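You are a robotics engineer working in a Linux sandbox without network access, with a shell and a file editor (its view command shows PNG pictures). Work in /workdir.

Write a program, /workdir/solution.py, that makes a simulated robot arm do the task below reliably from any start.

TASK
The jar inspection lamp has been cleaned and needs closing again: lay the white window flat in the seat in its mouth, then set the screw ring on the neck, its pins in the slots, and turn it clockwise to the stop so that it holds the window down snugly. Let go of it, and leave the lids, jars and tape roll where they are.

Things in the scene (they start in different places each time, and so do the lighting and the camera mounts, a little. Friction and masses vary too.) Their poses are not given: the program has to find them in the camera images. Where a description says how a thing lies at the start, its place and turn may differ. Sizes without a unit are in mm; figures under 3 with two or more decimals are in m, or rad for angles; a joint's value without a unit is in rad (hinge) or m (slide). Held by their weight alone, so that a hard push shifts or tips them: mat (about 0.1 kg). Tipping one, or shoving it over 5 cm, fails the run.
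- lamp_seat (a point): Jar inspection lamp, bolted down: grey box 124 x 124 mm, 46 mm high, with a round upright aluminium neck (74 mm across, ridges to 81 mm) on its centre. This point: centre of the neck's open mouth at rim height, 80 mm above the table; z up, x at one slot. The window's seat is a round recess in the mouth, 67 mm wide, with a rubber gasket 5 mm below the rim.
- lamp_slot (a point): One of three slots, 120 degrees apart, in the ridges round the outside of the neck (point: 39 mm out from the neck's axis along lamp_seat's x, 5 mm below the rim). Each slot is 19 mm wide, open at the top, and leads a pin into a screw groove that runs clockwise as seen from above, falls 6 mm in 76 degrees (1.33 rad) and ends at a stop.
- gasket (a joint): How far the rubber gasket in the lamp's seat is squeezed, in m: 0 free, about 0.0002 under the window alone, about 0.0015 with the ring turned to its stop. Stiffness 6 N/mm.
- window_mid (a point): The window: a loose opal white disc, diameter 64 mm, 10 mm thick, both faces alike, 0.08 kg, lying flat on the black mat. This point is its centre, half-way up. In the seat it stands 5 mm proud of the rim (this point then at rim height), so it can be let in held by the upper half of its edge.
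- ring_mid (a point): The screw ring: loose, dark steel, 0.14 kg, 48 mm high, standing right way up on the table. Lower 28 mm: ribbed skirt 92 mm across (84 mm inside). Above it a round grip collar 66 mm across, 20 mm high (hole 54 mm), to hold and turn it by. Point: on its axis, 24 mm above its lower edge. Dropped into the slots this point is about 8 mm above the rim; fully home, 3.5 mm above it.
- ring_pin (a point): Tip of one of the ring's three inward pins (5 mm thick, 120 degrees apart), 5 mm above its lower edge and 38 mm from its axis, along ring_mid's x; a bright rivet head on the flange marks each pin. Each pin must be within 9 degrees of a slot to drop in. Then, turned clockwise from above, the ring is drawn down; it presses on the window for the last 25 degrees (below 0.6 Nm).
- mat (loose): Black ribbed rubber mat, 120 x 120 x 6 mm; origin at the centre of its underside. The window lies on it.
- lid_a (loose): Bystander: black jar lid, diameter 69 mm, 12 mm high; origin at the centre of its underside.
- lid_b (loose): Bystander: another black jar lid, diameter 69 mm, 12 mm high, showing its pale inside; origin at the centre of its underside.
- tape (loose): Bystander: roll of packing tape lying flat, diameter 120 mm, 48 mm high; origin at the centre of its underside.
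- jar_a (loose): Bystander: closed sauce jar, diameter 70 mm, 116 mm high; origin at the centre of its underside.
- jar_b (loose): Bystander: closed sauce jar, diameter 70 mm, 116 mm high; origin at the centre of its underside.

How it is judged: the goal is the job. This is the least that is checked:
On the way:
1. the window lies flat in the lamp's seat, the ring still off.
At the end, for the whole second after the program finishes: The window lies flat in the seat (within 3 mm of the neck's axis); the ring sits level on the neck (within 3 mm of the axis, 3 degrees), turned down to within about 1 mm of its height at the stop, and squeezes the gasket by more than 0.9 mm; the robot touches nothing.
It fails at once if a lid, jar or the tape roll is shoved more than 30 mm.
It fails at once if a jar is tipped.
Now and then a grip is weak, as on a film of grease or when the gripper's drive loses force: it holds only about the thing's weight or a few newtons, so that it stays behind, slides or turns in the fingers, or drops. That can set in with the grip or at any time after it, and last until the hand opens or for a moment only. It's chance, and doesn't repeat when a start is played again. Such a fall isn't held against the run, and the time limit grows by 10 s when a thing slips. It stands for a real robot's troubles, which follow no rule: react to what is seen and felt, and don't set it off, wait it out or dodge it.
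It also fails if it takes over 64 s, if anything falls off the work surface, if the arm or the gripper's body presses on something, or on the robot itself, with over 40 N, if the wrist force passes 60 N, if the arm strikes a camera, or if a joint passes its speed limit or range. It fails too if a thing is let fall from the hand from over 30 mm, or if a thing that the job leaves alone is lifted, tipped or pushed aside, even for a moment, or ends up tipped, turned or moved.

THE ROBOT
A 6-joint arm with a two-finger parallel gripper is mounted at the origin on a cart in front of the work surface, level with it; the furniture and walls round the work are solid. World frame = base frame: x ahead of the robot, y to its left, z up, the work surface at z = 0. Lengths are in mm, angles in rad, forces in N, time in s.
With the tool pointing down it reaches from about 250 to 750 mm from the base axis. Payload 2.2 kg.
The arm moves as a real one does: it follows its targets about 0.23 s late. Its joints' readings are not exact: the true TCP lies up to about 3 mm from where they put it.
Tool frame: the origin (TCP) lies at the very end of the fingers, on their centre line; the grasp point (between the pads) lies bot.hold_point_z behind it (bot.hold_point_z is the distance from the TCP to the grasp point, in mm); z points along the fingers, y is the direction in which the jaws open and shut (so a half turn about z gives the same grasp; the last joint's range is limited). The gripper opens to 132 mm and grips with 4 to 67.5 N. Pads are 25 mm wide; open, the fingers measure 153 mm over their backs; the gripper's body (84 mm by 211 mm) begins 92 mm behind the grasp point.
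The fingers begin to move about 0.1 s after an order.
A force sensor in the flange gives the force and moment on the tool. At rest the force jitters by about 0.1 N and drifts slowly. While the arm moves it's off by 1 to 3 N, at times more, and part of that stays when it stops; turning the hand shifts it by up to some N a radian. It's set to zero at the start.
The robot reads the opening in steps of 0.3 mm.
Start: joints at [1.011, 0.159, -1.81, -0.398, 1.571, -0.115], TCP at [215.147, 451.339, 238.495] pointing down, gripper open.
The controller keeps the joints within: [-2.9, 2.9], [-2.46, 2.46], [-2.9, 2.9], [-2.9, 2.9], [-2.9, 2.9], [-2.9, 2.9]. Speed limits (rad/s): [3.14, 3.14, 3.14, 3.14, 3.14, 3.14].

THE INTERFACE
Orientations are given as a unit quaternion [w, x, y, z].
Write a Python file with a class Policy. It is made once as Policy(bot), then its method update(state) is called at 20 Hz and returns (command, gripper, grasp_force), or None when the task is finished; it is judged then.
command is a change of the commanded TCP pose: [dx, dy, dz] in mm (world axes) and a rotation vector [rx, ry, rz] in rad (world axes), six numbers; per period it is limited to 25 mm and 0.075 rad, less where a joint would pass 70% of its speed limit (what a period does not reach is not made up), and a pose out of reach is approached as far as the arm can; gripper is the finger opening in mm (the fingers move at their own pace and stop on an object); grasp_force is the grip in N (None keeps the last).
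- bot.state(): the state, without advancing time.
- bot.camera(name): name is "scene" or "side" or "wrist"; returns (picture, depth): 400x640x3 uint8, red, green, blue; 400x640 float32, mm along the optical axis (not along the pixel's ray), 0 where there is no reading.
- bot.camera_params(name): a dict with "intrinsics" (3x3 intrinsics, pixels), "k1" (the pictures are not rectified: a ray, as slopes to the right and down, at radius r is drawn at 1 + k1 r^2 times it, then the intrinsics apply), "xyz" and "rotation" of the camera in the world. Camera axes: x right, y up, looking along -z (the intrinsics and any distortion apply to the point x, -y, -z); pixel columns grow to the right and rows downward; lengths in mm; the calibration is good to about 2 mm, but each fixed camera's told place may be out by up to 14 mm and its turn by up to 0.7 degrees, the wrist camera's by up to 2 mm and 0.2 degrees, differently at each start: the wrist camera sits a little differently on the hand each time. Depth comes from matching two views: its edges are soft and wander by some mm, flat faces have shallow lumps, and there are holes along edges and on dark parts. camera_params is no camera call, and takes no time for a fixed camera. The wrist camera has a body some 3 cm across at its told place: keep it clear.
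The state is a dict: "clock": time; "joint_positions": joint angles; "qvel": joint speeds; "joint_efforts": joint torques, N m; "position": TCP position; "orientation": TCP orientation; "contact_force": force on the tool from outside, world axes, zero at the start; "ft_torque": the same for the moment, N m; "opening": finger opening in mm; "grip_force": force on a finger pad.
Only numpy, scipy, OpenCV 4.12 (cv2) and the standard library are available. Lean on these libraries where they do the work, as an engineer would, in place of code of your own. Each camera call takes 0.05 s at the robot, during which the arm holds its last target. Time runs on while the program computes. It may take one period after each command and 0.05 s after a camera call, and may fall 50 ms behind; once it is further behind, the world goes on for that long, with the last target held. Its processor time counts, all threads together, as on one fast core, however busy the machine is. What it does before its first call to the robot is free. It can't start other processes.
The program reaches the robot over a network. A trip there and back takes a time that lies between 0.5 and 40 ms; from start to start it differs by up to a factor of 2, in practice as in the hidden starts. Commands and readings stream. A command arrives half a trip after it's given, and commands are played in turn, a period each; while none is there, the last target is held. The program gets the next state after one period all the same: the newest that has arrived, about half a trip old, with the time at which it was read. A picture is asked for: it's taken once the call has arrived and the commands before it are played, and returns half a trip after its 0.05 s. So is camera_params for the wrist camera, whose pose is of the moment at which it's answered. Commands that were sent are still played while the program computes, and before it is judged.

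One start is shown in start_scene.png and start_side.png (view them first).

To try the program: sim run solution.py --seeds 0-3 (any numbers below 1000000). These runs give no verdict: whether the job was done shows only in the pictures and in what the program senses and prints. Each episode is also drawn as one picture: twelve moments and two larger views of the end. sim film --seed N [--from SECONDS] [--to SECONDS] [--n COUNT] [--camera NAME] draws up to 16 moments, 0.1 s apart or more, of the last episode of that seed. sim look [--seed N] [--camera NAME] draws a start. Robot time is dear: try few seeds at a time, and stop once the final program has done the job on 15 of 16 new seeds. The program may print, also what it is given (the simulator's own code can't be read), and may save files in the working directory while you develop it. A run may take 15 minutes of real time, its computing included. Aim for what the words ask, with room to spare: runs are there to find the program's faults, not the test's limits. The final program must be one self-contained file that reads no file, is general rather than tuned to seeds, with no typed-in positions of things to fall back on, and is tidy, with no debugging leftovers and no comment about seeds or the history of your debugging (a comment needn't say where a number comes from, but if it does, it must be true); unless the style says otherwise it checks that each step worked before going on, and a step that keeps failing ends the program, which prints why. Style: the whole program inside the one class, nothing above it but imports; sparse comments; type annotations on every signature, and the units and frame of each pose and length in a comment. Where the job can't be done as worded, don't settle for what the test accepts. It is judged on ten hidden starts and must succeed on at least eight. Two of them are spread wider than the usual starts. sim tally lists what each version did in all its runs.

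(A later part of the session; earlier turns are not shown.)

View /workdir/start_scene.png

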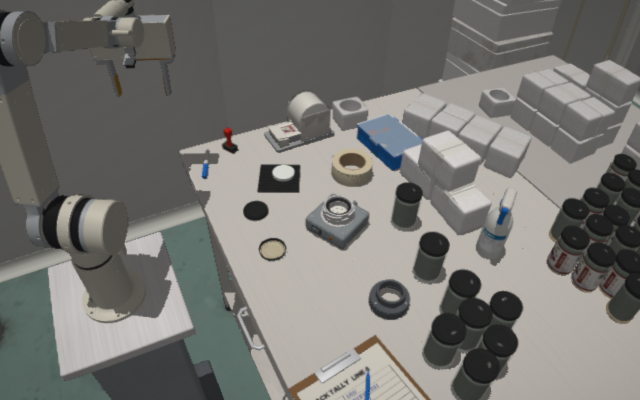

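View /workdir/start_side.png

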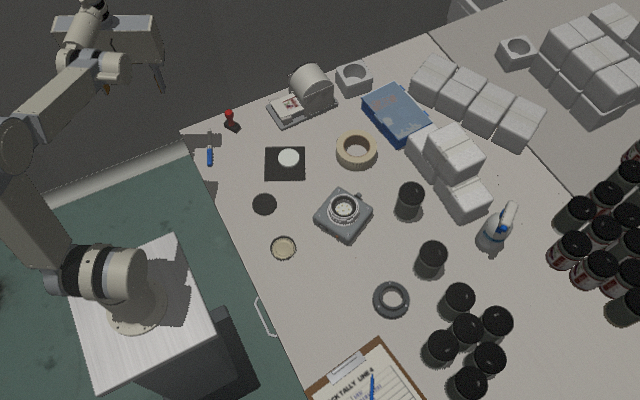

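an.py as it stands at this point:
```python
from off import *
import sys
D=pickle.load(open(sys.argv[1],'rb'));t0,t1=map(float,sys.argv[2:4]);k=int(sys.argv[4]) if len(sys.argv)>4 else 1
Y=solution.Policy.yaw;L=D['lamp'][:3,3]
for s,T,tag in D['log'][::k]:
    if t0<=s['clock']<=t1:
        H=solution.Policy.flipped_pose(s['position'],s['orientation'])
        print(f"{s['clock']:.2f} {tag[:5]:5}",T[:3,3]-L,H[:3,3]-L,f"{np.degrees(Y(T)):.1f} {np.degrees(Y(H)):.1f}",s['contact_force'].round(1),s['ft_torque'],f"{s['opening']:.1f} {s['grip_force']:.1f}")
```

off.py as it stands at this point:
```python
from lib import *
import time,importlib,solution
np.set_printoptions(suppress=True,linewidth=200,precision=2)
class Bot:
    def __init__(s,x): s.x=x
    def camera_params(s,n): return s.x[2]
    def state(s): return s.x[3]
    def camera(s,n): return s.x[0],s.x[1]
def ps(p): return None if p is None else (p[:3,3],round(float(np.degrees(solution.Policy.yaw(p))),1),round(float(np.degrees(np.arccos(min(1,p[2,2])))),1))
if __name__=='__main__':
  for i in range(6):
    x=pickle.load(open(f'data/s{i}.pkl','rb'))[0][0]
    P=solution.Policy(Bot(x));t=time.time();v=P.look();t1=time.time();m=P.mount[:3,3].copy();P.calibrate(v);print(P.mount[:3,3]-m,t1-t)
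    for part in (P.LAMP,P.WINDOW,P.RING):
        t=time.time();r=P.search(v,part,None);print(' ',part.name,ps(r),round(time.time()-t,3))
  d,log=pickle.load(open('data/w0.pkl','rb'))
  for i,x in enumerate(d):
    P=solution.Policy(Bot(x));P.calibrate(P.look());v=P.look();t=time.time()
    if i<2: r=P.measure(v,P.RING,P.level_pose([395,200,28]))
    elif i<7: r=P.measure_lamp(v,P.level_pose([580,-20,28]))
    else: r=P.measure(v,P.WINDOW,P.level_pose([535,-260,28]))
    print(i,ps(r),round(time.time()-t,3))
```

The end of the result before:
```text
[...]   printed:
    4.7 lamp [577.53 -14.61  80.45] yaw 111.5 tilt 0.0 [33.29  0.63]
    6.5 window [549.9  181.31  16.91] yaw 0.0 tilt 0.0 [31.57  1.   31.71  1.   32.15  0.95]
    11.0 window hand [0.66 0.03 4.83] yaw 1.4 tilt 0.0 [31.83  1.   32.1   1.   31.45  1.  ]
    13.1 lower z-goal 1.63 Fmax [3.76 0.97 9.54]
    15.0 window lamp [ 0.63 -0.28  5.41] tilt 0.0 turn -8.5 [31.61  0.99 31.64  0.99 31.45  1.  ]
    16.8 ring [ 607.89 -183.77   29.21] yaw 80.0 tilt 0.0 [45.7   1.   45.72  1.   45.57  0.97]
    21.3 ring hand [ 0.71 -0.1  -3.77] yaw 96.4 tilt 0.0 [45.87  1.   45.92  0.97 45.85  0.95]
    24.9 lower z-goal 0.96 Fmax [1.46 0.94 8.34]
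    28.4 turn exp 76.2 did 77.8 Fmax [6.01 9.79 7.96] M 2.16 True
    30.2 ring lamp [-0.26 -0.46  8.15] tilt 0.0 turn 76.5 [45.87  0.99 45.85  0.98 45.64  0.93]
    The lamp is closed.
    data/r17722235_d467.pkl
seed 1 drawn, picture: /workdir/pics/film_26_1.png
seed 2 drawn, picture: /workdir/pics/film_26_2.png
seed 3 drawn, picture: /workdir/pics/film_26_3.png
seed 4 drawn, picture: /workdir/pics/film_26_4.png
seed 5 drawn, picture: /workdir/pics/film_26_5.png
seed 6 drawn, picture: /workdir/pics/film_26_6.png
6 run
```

```bash
cd /workdir; python3 an.py data/r17701436_093d.pkl 8.8 11 2; python3 an.py data/r17701436_093d.pkl 25.5 27 2; cat > lampan.py <<'E'
from off import *
import glob,sys
def load(f):
    D=pickle.load(open(f,'rb'));b=Bot((None,None,D['par'],D['s0']));P=solution.Policy(b);P.mount=D['mount'];P.lamp=D['lamp']
    def view(i):
        x=D['pics'][i];b.x=(x[0],x[1],D['par'],x[2]);return P.look()
    return D,P,view
if __name__=='__main__':
  o=[]
  for f in sorted(glob.glob('data/r*')):
    D,P,view=load(f)
    for i,n,g,r in D['calls'][:3]:
        if n!='lamp': continue
        v=view(i);box=P.fit_face(v,P.LAMP,P.search(v,P.LAMP,g));G=P.level_pose(box[:3,3]+[0,0,29])
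        res=[]
        for rad,c in((24.3,-1),(33.2,1)):
            H=P.fit_edge(v,G,rad,4,c)[0];H,r_,sh=P.fit_edge(v,H,rad,2,c);res.append(np.r_[H[:2,3],r_,sh])
        print(f,i,*res)
        if i==1:
            g_=np.arange(-50,50,.22);X,Y=np.meshgrid(g_,-g_);o.append(np.stack([P.sample(v,D['pics'][i][0][...,k],np.dstack([X,Y,0*X])+H[:3,3]) for k in(2,1,0)],-1))
  o=o[:8]
  while len(o)%4:o.append(o[0]*0)
  cv2.imwrite('m.png',np.vstack([np.hstack(o[i:i+4]) for i in range(0,len(o),4)]))
E
python3 lampan.py
```

View /workdir/m.png

```text
8.87 grasp [ -50.69 -245.25  -66.94] [ -50.32 -245.84  -66.28] -27.8 -27.8 [-2.4 -1.2  0.5] [-0.02 -0.02 -0.03] 80.1 0.0
8.97 grasp [ -50.69 -245.25  -66.94] [ -50.44 -245.69  -66.52] -27.8 -27.8 [-2.4 -1.2  0. ] [-0.02 -0.02 -0.01] 80.1 0.0
9.07 grasp [ -50.61 -245.43  -67.32] [ -50.53 -245.6   -66.69] -27.8 -27.8 [-2.4 -1.5  0.2] [-0.02 -0.01 -0.03] 80.1 0.0
9.17 grasp [ -50.69 -245.25  -67.94] [ -50.57 -245.58  -66.77] -27.8 -27.8 [-2.5 -1.2  0.3] [-0.01 -0.02 -0.02] 80.1 0.0
9.27 grasp [ -50.69 -245.25  -67.94] [ -50.62 -245.52  -67.03] -27.8 -27.8 [-2.3 -1.3  0.3] [-0.02 -0.01 -0.01] 80.1 0.0
9.37 grasp [ -50.69 -245.25  -67.94] [ -50.81 -245.4   -67.63] -27.8 -27.8 [-2.6 -0.9  0.1] [-0.01 -0.02 -0.04] 68.5 0.0
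9.47 grasp [ -50.69 -245.25  -67.94] [ -50.79 -245.35  -67.76] -27.8 -27.8 [-4.   0.6  3.6] [ 0.44  0.28 -0.03] 62.6 30.0
9.57 grasp [ -50.69 -245.25  -67.94] [ -50.79 -245.35  -67.75] -27.8 -27.8 [-3.9  0.7  3.7] [ 0.45  0.29 -0.02] 62.6 30.0
9.67 bring [ -50.69 -245.25  -66.17] [ -50.81 -245.34  -67.77] -27.8 -27.8 [-4.1  0.7  3.6] [ 0.44  0.29 -0.01] 62.6 30.0
9.77 bring [ -50.69 -245.25  -52.81] [ -50.77 -245.36  -67.74] -27.8 -27.8 [-3.8  0.7  3.6] [0.44 0.3  0.  ] 62.6 30.0
9.87 bring [ -50.69 -245.25  -30.33] [ -50.8  -245.33  -67.79] -27.8 -27.8 [-4.1  0.6  3.6] [ 0.43  0.3  -0.01] 62.6 30.0
9.97 bring [ -50.69 -245.25   -5.86] [ -53.08 -243.91  -66.28] -27.8 -27.8 [-2.5 -1.8 -2. ] [-0.02 -0.02 -0.02] 62.6 22.5
10.07 bring [ -50.69 -245.25   12.81] [ -55.42 -242.28  -54.74] -27.8 -27.8 [-2.5 -0.1 -0.2] [ 0.15 -0.1  -0.02] 57.7 0.0
10.17 recov [ -50.69 -245.25   12.81] [ -54.56 -242.52  -35.06] -27.8 -27.8 [-2.3 -1.4 -0.1] [-0.02 -0.05 -0.03] 51.0 0.0
10.27 recov [ -50.69 -245.25   12.81] [ -53.11 -243.31  -14.57] -27.8 -27.8 [-2.2 -1.9  1. ] [-0.01 -0.05 -0.03] 50.0 0.0
10.37 recov [ -50.69 -245.25   12.81] [ -52.49 -243.65   -1.68] -27.8 -27.8 [-2.8 -1.4  0.7] [-0.01 -0.03 -0.03] 50.0 0.0
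10.47 recov [ -50.69 -245.25   12.81] [ -52.48 -243.67    4.49] -27.8 -27.8 [-3.  -0.9 -0.2] [-0.01 -0.02 -0.03] 50.0 0.0
10.57 recov [ -50.69 -245.25   12.81] [ -51.96 -244.02    8.01] -27.8 -27.8 [-2.6 -1.  -0.5] [-0.01 -0.02 -0.03] 50.0 0.0
10.67 recov [ -50.69 -245.25   12.81] [ -51.56 -244.29    9.95] -27.8 -27.8 [-2.3 -0.6 -0.5] [-0.02 -0.03 -0.03] 50.0 0.0
10.77 recov [ -50.69 -245.25   12.81] [ -51.25 -244.46   11.05] -27.8 -27.8 [-2.4 -1.1 -0.3] [-0.02 -0.03 -0.02] 50.0 0.0
10.87 recov [ -50.69 -245.25   12.81] [ -51.04 -244.61   11.71] -27.8 -27.8 [-2.7 -1.1 -0.5] [-0.01 -0.03 -0.03] 50.0 0.0
10.97 recov [ -50.69 -245.25   12.81] [ -50.88 -244.72   12.13] -27.8 -27.8 [-2.7 -0.9 -0.4] [-0.02 -0.04 -0.03] 50.0 0.0
25.58 grasp [-18.46 245.32 -47.38] [-18.53 245.63 -46.46] 23.0 23.0 [-1.1 -0.9  0.4] [-0.01 -0.01 -0.03] 82.0 0.0
25.68 grasp [-18.46 245.32 -47.38] [-18.49 245.55 -46.61] 23.0 23.0 [-1.1 -0.9  0.2] [-0.01 -0.01 -0.02] 82.0 0.0
25.78 grasp [-18.46 245.32 -47.38] [-18.52 245.41 -47.05] 23.0 23.0 [-0.9 -0.7  0.2] [-0.01 -0.01 -0.01] 70.6 0.0
25.88 grasp [-18.46 245.32 -47.38] [-18.4  245.45 -47.15] 23.0 23.0 [-1.2 -1.   1.5] [ 0.02  0.11 -0.01] 65.4 60.0
25.98 grasp [-18.46 245.32 -47.38] [-18.34 245.45 -47.13] 23.0 23.0 [-1.5 -1.1  2. ] [ 0.03  0.15 -0.02] 65.4 60.0
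26.08 bring [-18.46 245.32 -45.55] [-18.36 245.46 -47.23] 23.0 23.0 [-0.8 -1.   1.4] [ 0.04 -0.06 -0.02] 66.0 10.0
26.18 bring [-18.46 245.32 -31.67] [-18.38 245.46 -47.3 ] 23.0 23.0 [-0.8 -0.9  1. ] [ 0.03 -0.06 -0.03] 66.0 8.8
26.28 bring [-18.46 245.32  -7.61] [-18.36 245.46 -47.31] 23.0 23.0 [-0.7 -0.7  0.9] [ 0.03 -0.05 -0.03] 66.0 8.7
26.38 bring [-18.46 245.32  20.16] [-21.45 244.45 -45.7 ] 23.0 23.0 [-0.8 -1.1 -2.7] [ 0.   -0.06 -0.03] 66.0 8.7
26.48 bring [-18.46 245.32  44.22] [-24.11 243.63 -33.47] 23.0 23.0 [-0.8 -1.4 -2.1] [-0.01  0.01 -0.02] 65.1 8.3
26.58 recov [-18.46 245.32  44.22] [-22.71 244.11 -11.52] 23.0 23.0 [-0.6 -1.8 -1.9] [-0.02 -0.03 -0.  ] 53.7 0.0
26.68 recov [-18.46 245.32  44.22] [-21.   244.66  12.25] 23.0 23.0 [-0.8 -0.4  0.7] [ 0.02 -0.02 -0.02] 52.2 0.0
26.78 recov [-18.46 245.32  44.22] [-20.11 244.91  27.89] 23.0 23.0 [-0.7 -1.3  1.9] [ 0.01 -0.03 -0.03] 51.9 0.0
26.88 recov [-18.46 245.32  44.22] [-20.52 244.79  34.78] 23.0 23.0 [-1.  -1.6 -0.3] [ 0.01 -0.01 -0.02] 51.9 0.0
26.98 recov [-18.46 245.32  44.22] [-20.1  244.91  38.7 ] 23.0 23.0 [-1.6 -0.8 -0.7] [-0.   -0.02 -0.02] 51.9 0.0
data/r17436608_1885.pkl 1 [585.23 -21.7   24.15   0.94] [585.37 -21.55  32.28   0.69]
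data/r17701436_093d.pkl 1 [551.32 -19.48  23.9    0.71] [551.77 -18.98  33.34   0.61]
data/r17701436_093d.pkl 2 [551.49 -19.44  23.95   0.74] [551.9  -19.04  33.3    0.61]
data/r17701439_2b41.pkl 1 [612.53   2.13  22.71   0.91] [613.01   2.16  33.79   0.83]
data/r17701439_2b41.pkl 2 [612.51   2.12  22.73   0.88] [613.05   2.14  33.82   0.87]
data/r17701439_2b41.pkl 4 [612.69   2.28  22.7    0.88] [613.04   2.17  33.83   0.82]
data/r17701440_5240.pkl 1 [535.5  -25.27  22.55   0.61] [536.3  -25.3   33.19   0.53]
data/r17701440_5240.pkl 2 [535.55 -25.29  22.55   0.62] [536.28 -25.4   33.14   0.53]
data/r17701440_5240.pkl 4 [535.6  -25.25  22.58   0.61] [536.41 -25.44  33.09   0.58]
data/r17701543_5cf7.pkl 1 [573.67  46.23  22.73   0.74] [574.27  45.73  33.86   0.89]
data/r17701543_5cf7.pkl 2 [572.58  46.55  23.15   0.28] [574.34  45.73  33.85   0.88]
data/r17701543_5cf7.pkl 4 [574.05  46.15  22.86   0.61] [574.17  45.74  33.83   0.93]
data/r17721041_733d.pkl 1 [600.09  31.33  23.04   0.69] [601.27  30.95  32.78   0.53]
data/r17721041_733d.pkl 2 [600.21  31.26  23.06   0.79] [601.44  31.11  32.9    0.62]
data/r17722235_d467.pkl 1 [576.3  -14.57  23.18   0.82] [577.44 -14.65  33.39   0.63]
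[ WARN:0@1.729] global loadsave.cpp:1063 imwrite_ Unsupported depth image for selected encoder is fallbacked to CV_8U.
```

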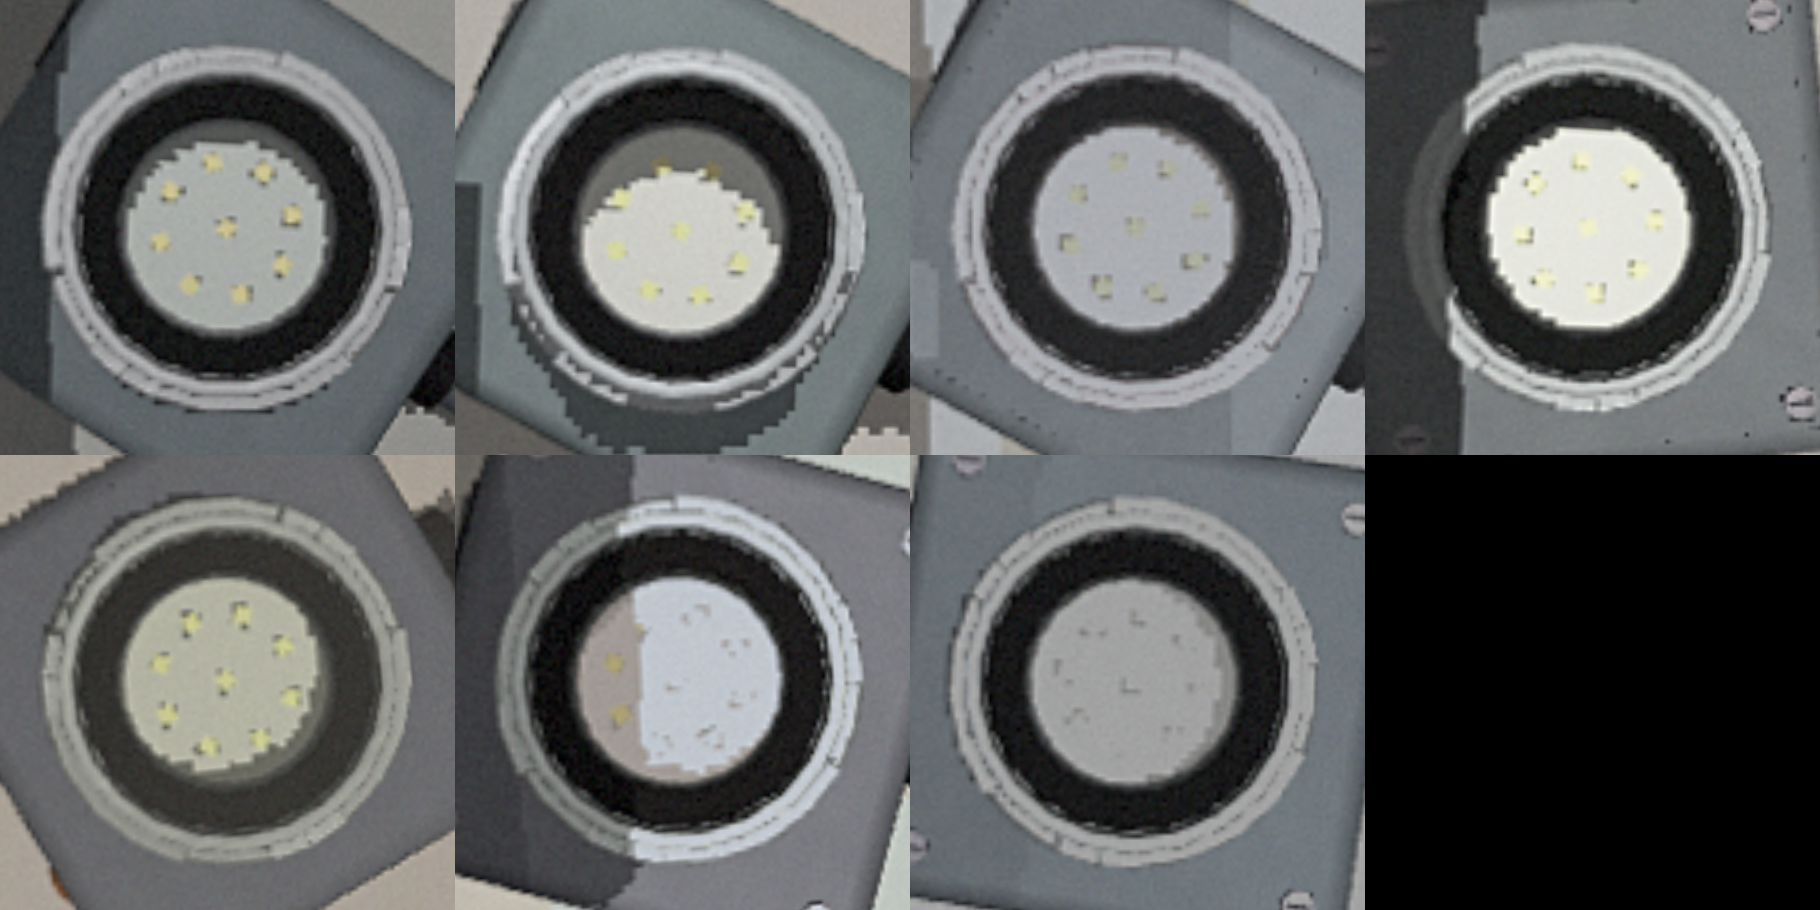

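```bash
cd /workdir; cat > t.py <<'E'
from lampan import *
from scipy import ndimage as ni
def circ(P,a,e,scale=.3):
    x,m=P.robust_fit(np.c_[np.cos(a),np.sin(a),a*0+1],e-np.median(e),scale);return x[:2],x[2]+np.median(e),np.mean(abs(m)<.6)
E=[]
for f in sorted(glob.glob('data/r*')):
    D,P,view=load(f)
    for i,n,g,r in D['calls'][:2]:
        if n!='lamp': continue
        v=view(i);box=P.fit_face(v,P.LAMP,P.search(v,P.LAMP,g));G=P.level_pose(box[:3,3]+[0,0,29])
        G=P.fit_edge(v,G,33.2,4,1)[0];a=np.radians(np.arange(0,360,2.))
        # reference: box outline in depth+colour (4 sides) 
        B=P.shifted(G,-29)
        best=None
        rr=np.arange(55,70,.125);Z=P.sample(v,v.points[...,2],P.polar_grid(B,np.radians(np.arange(360)),np.array([72.])))[:,0]>B[2,3]-10
        th=np.angle(-(Z*np.exp(4j*np.radians(np.arange(360)))).sum())/4
        off=[]
        for k in range(4):
            t=np.arange(-40,40,1.);T,Rr=np.meshgrid(t,rr,indexing='ij');pts=P.transform(B@P.level_pose([0,0,0],th+k*np.pi/2),np.dstack([Rr,T,0*T]))
            z=P.sample(v,v.points[...,2],pts);off.append(np.median(rr[np.argmax(z<B[2,3]-23,axis=1)]))
        ref=P.level_pose([0,0,0],th)[:2,:2]@[(off[0]-off[2])/2,(off[1]-off[3])/2]
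        out=[]
        rr=np.arange(18,46,.125);gr=P.polar_grid(G,a,rr);L=P.sample(v,v.light,gr);Z=P.sample(v,v.points[...,2],gr)-G[2,3];mid=int((28.5-18)*8)
        ins=rr[mid-np.argmax(Z[:,mid::-1]<-10,axis=1)];outs=rr[mid+np.argmax(Z[:,mid:]<-14,axis=1)]
        blk=np.median(L[:,mid-12:mid+12],axis=1)[:,None]
        ci=rr[mid-np.argmax(L[:,mid::-1]>blk+.3,axis=1)];co=rr[mid+np.argmax(L[:,mid:]>blk+.3,axis=1)]
        cs=rr[160:][np.argmin(ni.gaussian_filter1d(L,4,axis=1,order=1)[:,160:],axis=1)]
        res=[circ(P,a,e,sc) for e,sc in((ins,.5),(outs,1.5),(ci,.3),(co,.3),(cs,1))]
        E.append([x[0] for x in res]+[ref])
        print(f[5:14],'box %.1f'%np.degrees(th),ref,*[np.r_[x] for x in res])
E=np.array(E);m=np.median(E,axis=1,keepdims=True);print((E-m).mean(0),(E-m).std(0))
E
python3 t.py
```

```text
r17436608 box -32.9 [-0.6  -0.13] [-0.18  0.19 23.29  0.99] [ 0.01  0.09 40.08  0.58] [-0.14 -0.26 24.27  0.99] [-0.03 -0.11 32.21  0.95] [-0.33  0.   40.27  0.88]
r17701436 box -28.7 [-0.49 -1.02] [-0.02 -0.59 23.18  0.91] [ 0.07 -0.51 39.91  0.61] [-0.26 -0.95 24.08  0.98] [-0.04 -0.67 32.31  0.88] [-0.08 -0.71 40.15  0.75]
r17701436 box -28.4 [-0.79 -0.81] [-0.27 -0.53 23.19  0.89] [-0.23 -0.32 39.98  0.62] [-0.47 -0.81 24.07  0.99] [-0.42 -0.49 32.39  0.91] [-0.4  -0.58 40.2   0.77]
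r17701439 box -28.9 [-0.61  0.05] [-0.26  0.02 23.2   0.94] [-0.1   0.24 40.14  0.5 ] [-0.49 -0.02 23.45  0.99] [-0.12  0.23 32.55  0.66] [-0.26  0.05 40.16  0.91]
r17701439 box -29.2 [-0.39  0.07] [-0.15  0.3  23.18  0.89] [-0.02  0.44 40.08  0.54] [-0.31  0.19 23.44  0.99] [-0.08  0.33 32.59  0.69] [-0.07  0.26 40.14  0.93]
r17701440 box 5.4 [-1.18 -0.11] [-0.95  0.33 23.17  0.86] [-1.01  0.32 40.    0.57] [-0.9   0.04 23.82  0.98] [-1.07  0.08 32.22  0.84] [-1.15  0.09 40.12  0.75]
r17701440 box 5.2 [-1.07  0.03] [-0.99  0.45 22.9   0.88] [-0.96  0.5  40.03  0.5 ] [-0.92  0.17 23.81  0.99] [-1.08  0.12 32.3   0.82] [-1.1   0.22 40.1   0.76]
r17701543 box 31.1 [-0.53  0.27] [-0.39  0.59 23.33  0.91] [-0.14  0.4  40.15  0.59] [-0.72  0.55 23.11  0.99] [ 0.1  -0.2  33.32  0.91] [-0.23  0.25 40.22  0.84]
r17701543 box 30.8 [-0.15  0.2 ] [ 0.01  0.54 23.37  0.87] [-0.    0.3  40.04  0.57] [-0.56  0.52 23.11  0.99] [ 0.32 -0.19 33.36  0.86] [-0.06  0.22 40.22  0.84]
r17721041 box -14.9 [ 0.25 -0.26] [ 0.35  0.1  23.27  0.92] [ 0.49  0.27 39.89  0.73] [ 0.01  0.02 23.87  0.88] [ 0.57 -0.06 31.99  0.78] [ 0.4   0.   40.07  0.96]
r17721041 box -14.8 [-0.79 -0.05] [-0.83  0.22 23.18  0.87] [-0.61  0.21 39.87  0.68] [-1.15  0.15 23.88  0.87] [-0.6   0.05 31.98  0.78] [-0.76  0.1  40.07  0.95]
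r17722235 box -8.4 [-1.05 -0.03] [-0.94  0.45 23.16  0.86] [-0.7   0.35 40.22  0.57] [-1.17  0.07 23.93  0.98] [-0.86 -0.03 32.32  0.81] [-0.87  0.15 40.25  0.9 ]
[[ 0.01  0.16]
 [ 0.13  0.18]
 [-0.19 -0.04]
 [ 0.12 -0.09]
 [-0.02 -0.01]
 [-0.22 -0.16]] [[0.06 0.12]
 [0.06 0.08]
 [0.2  0.16]
 [0.14 0.2 ]
 [0.07 0.04]
 [0.14 0.09]]
```

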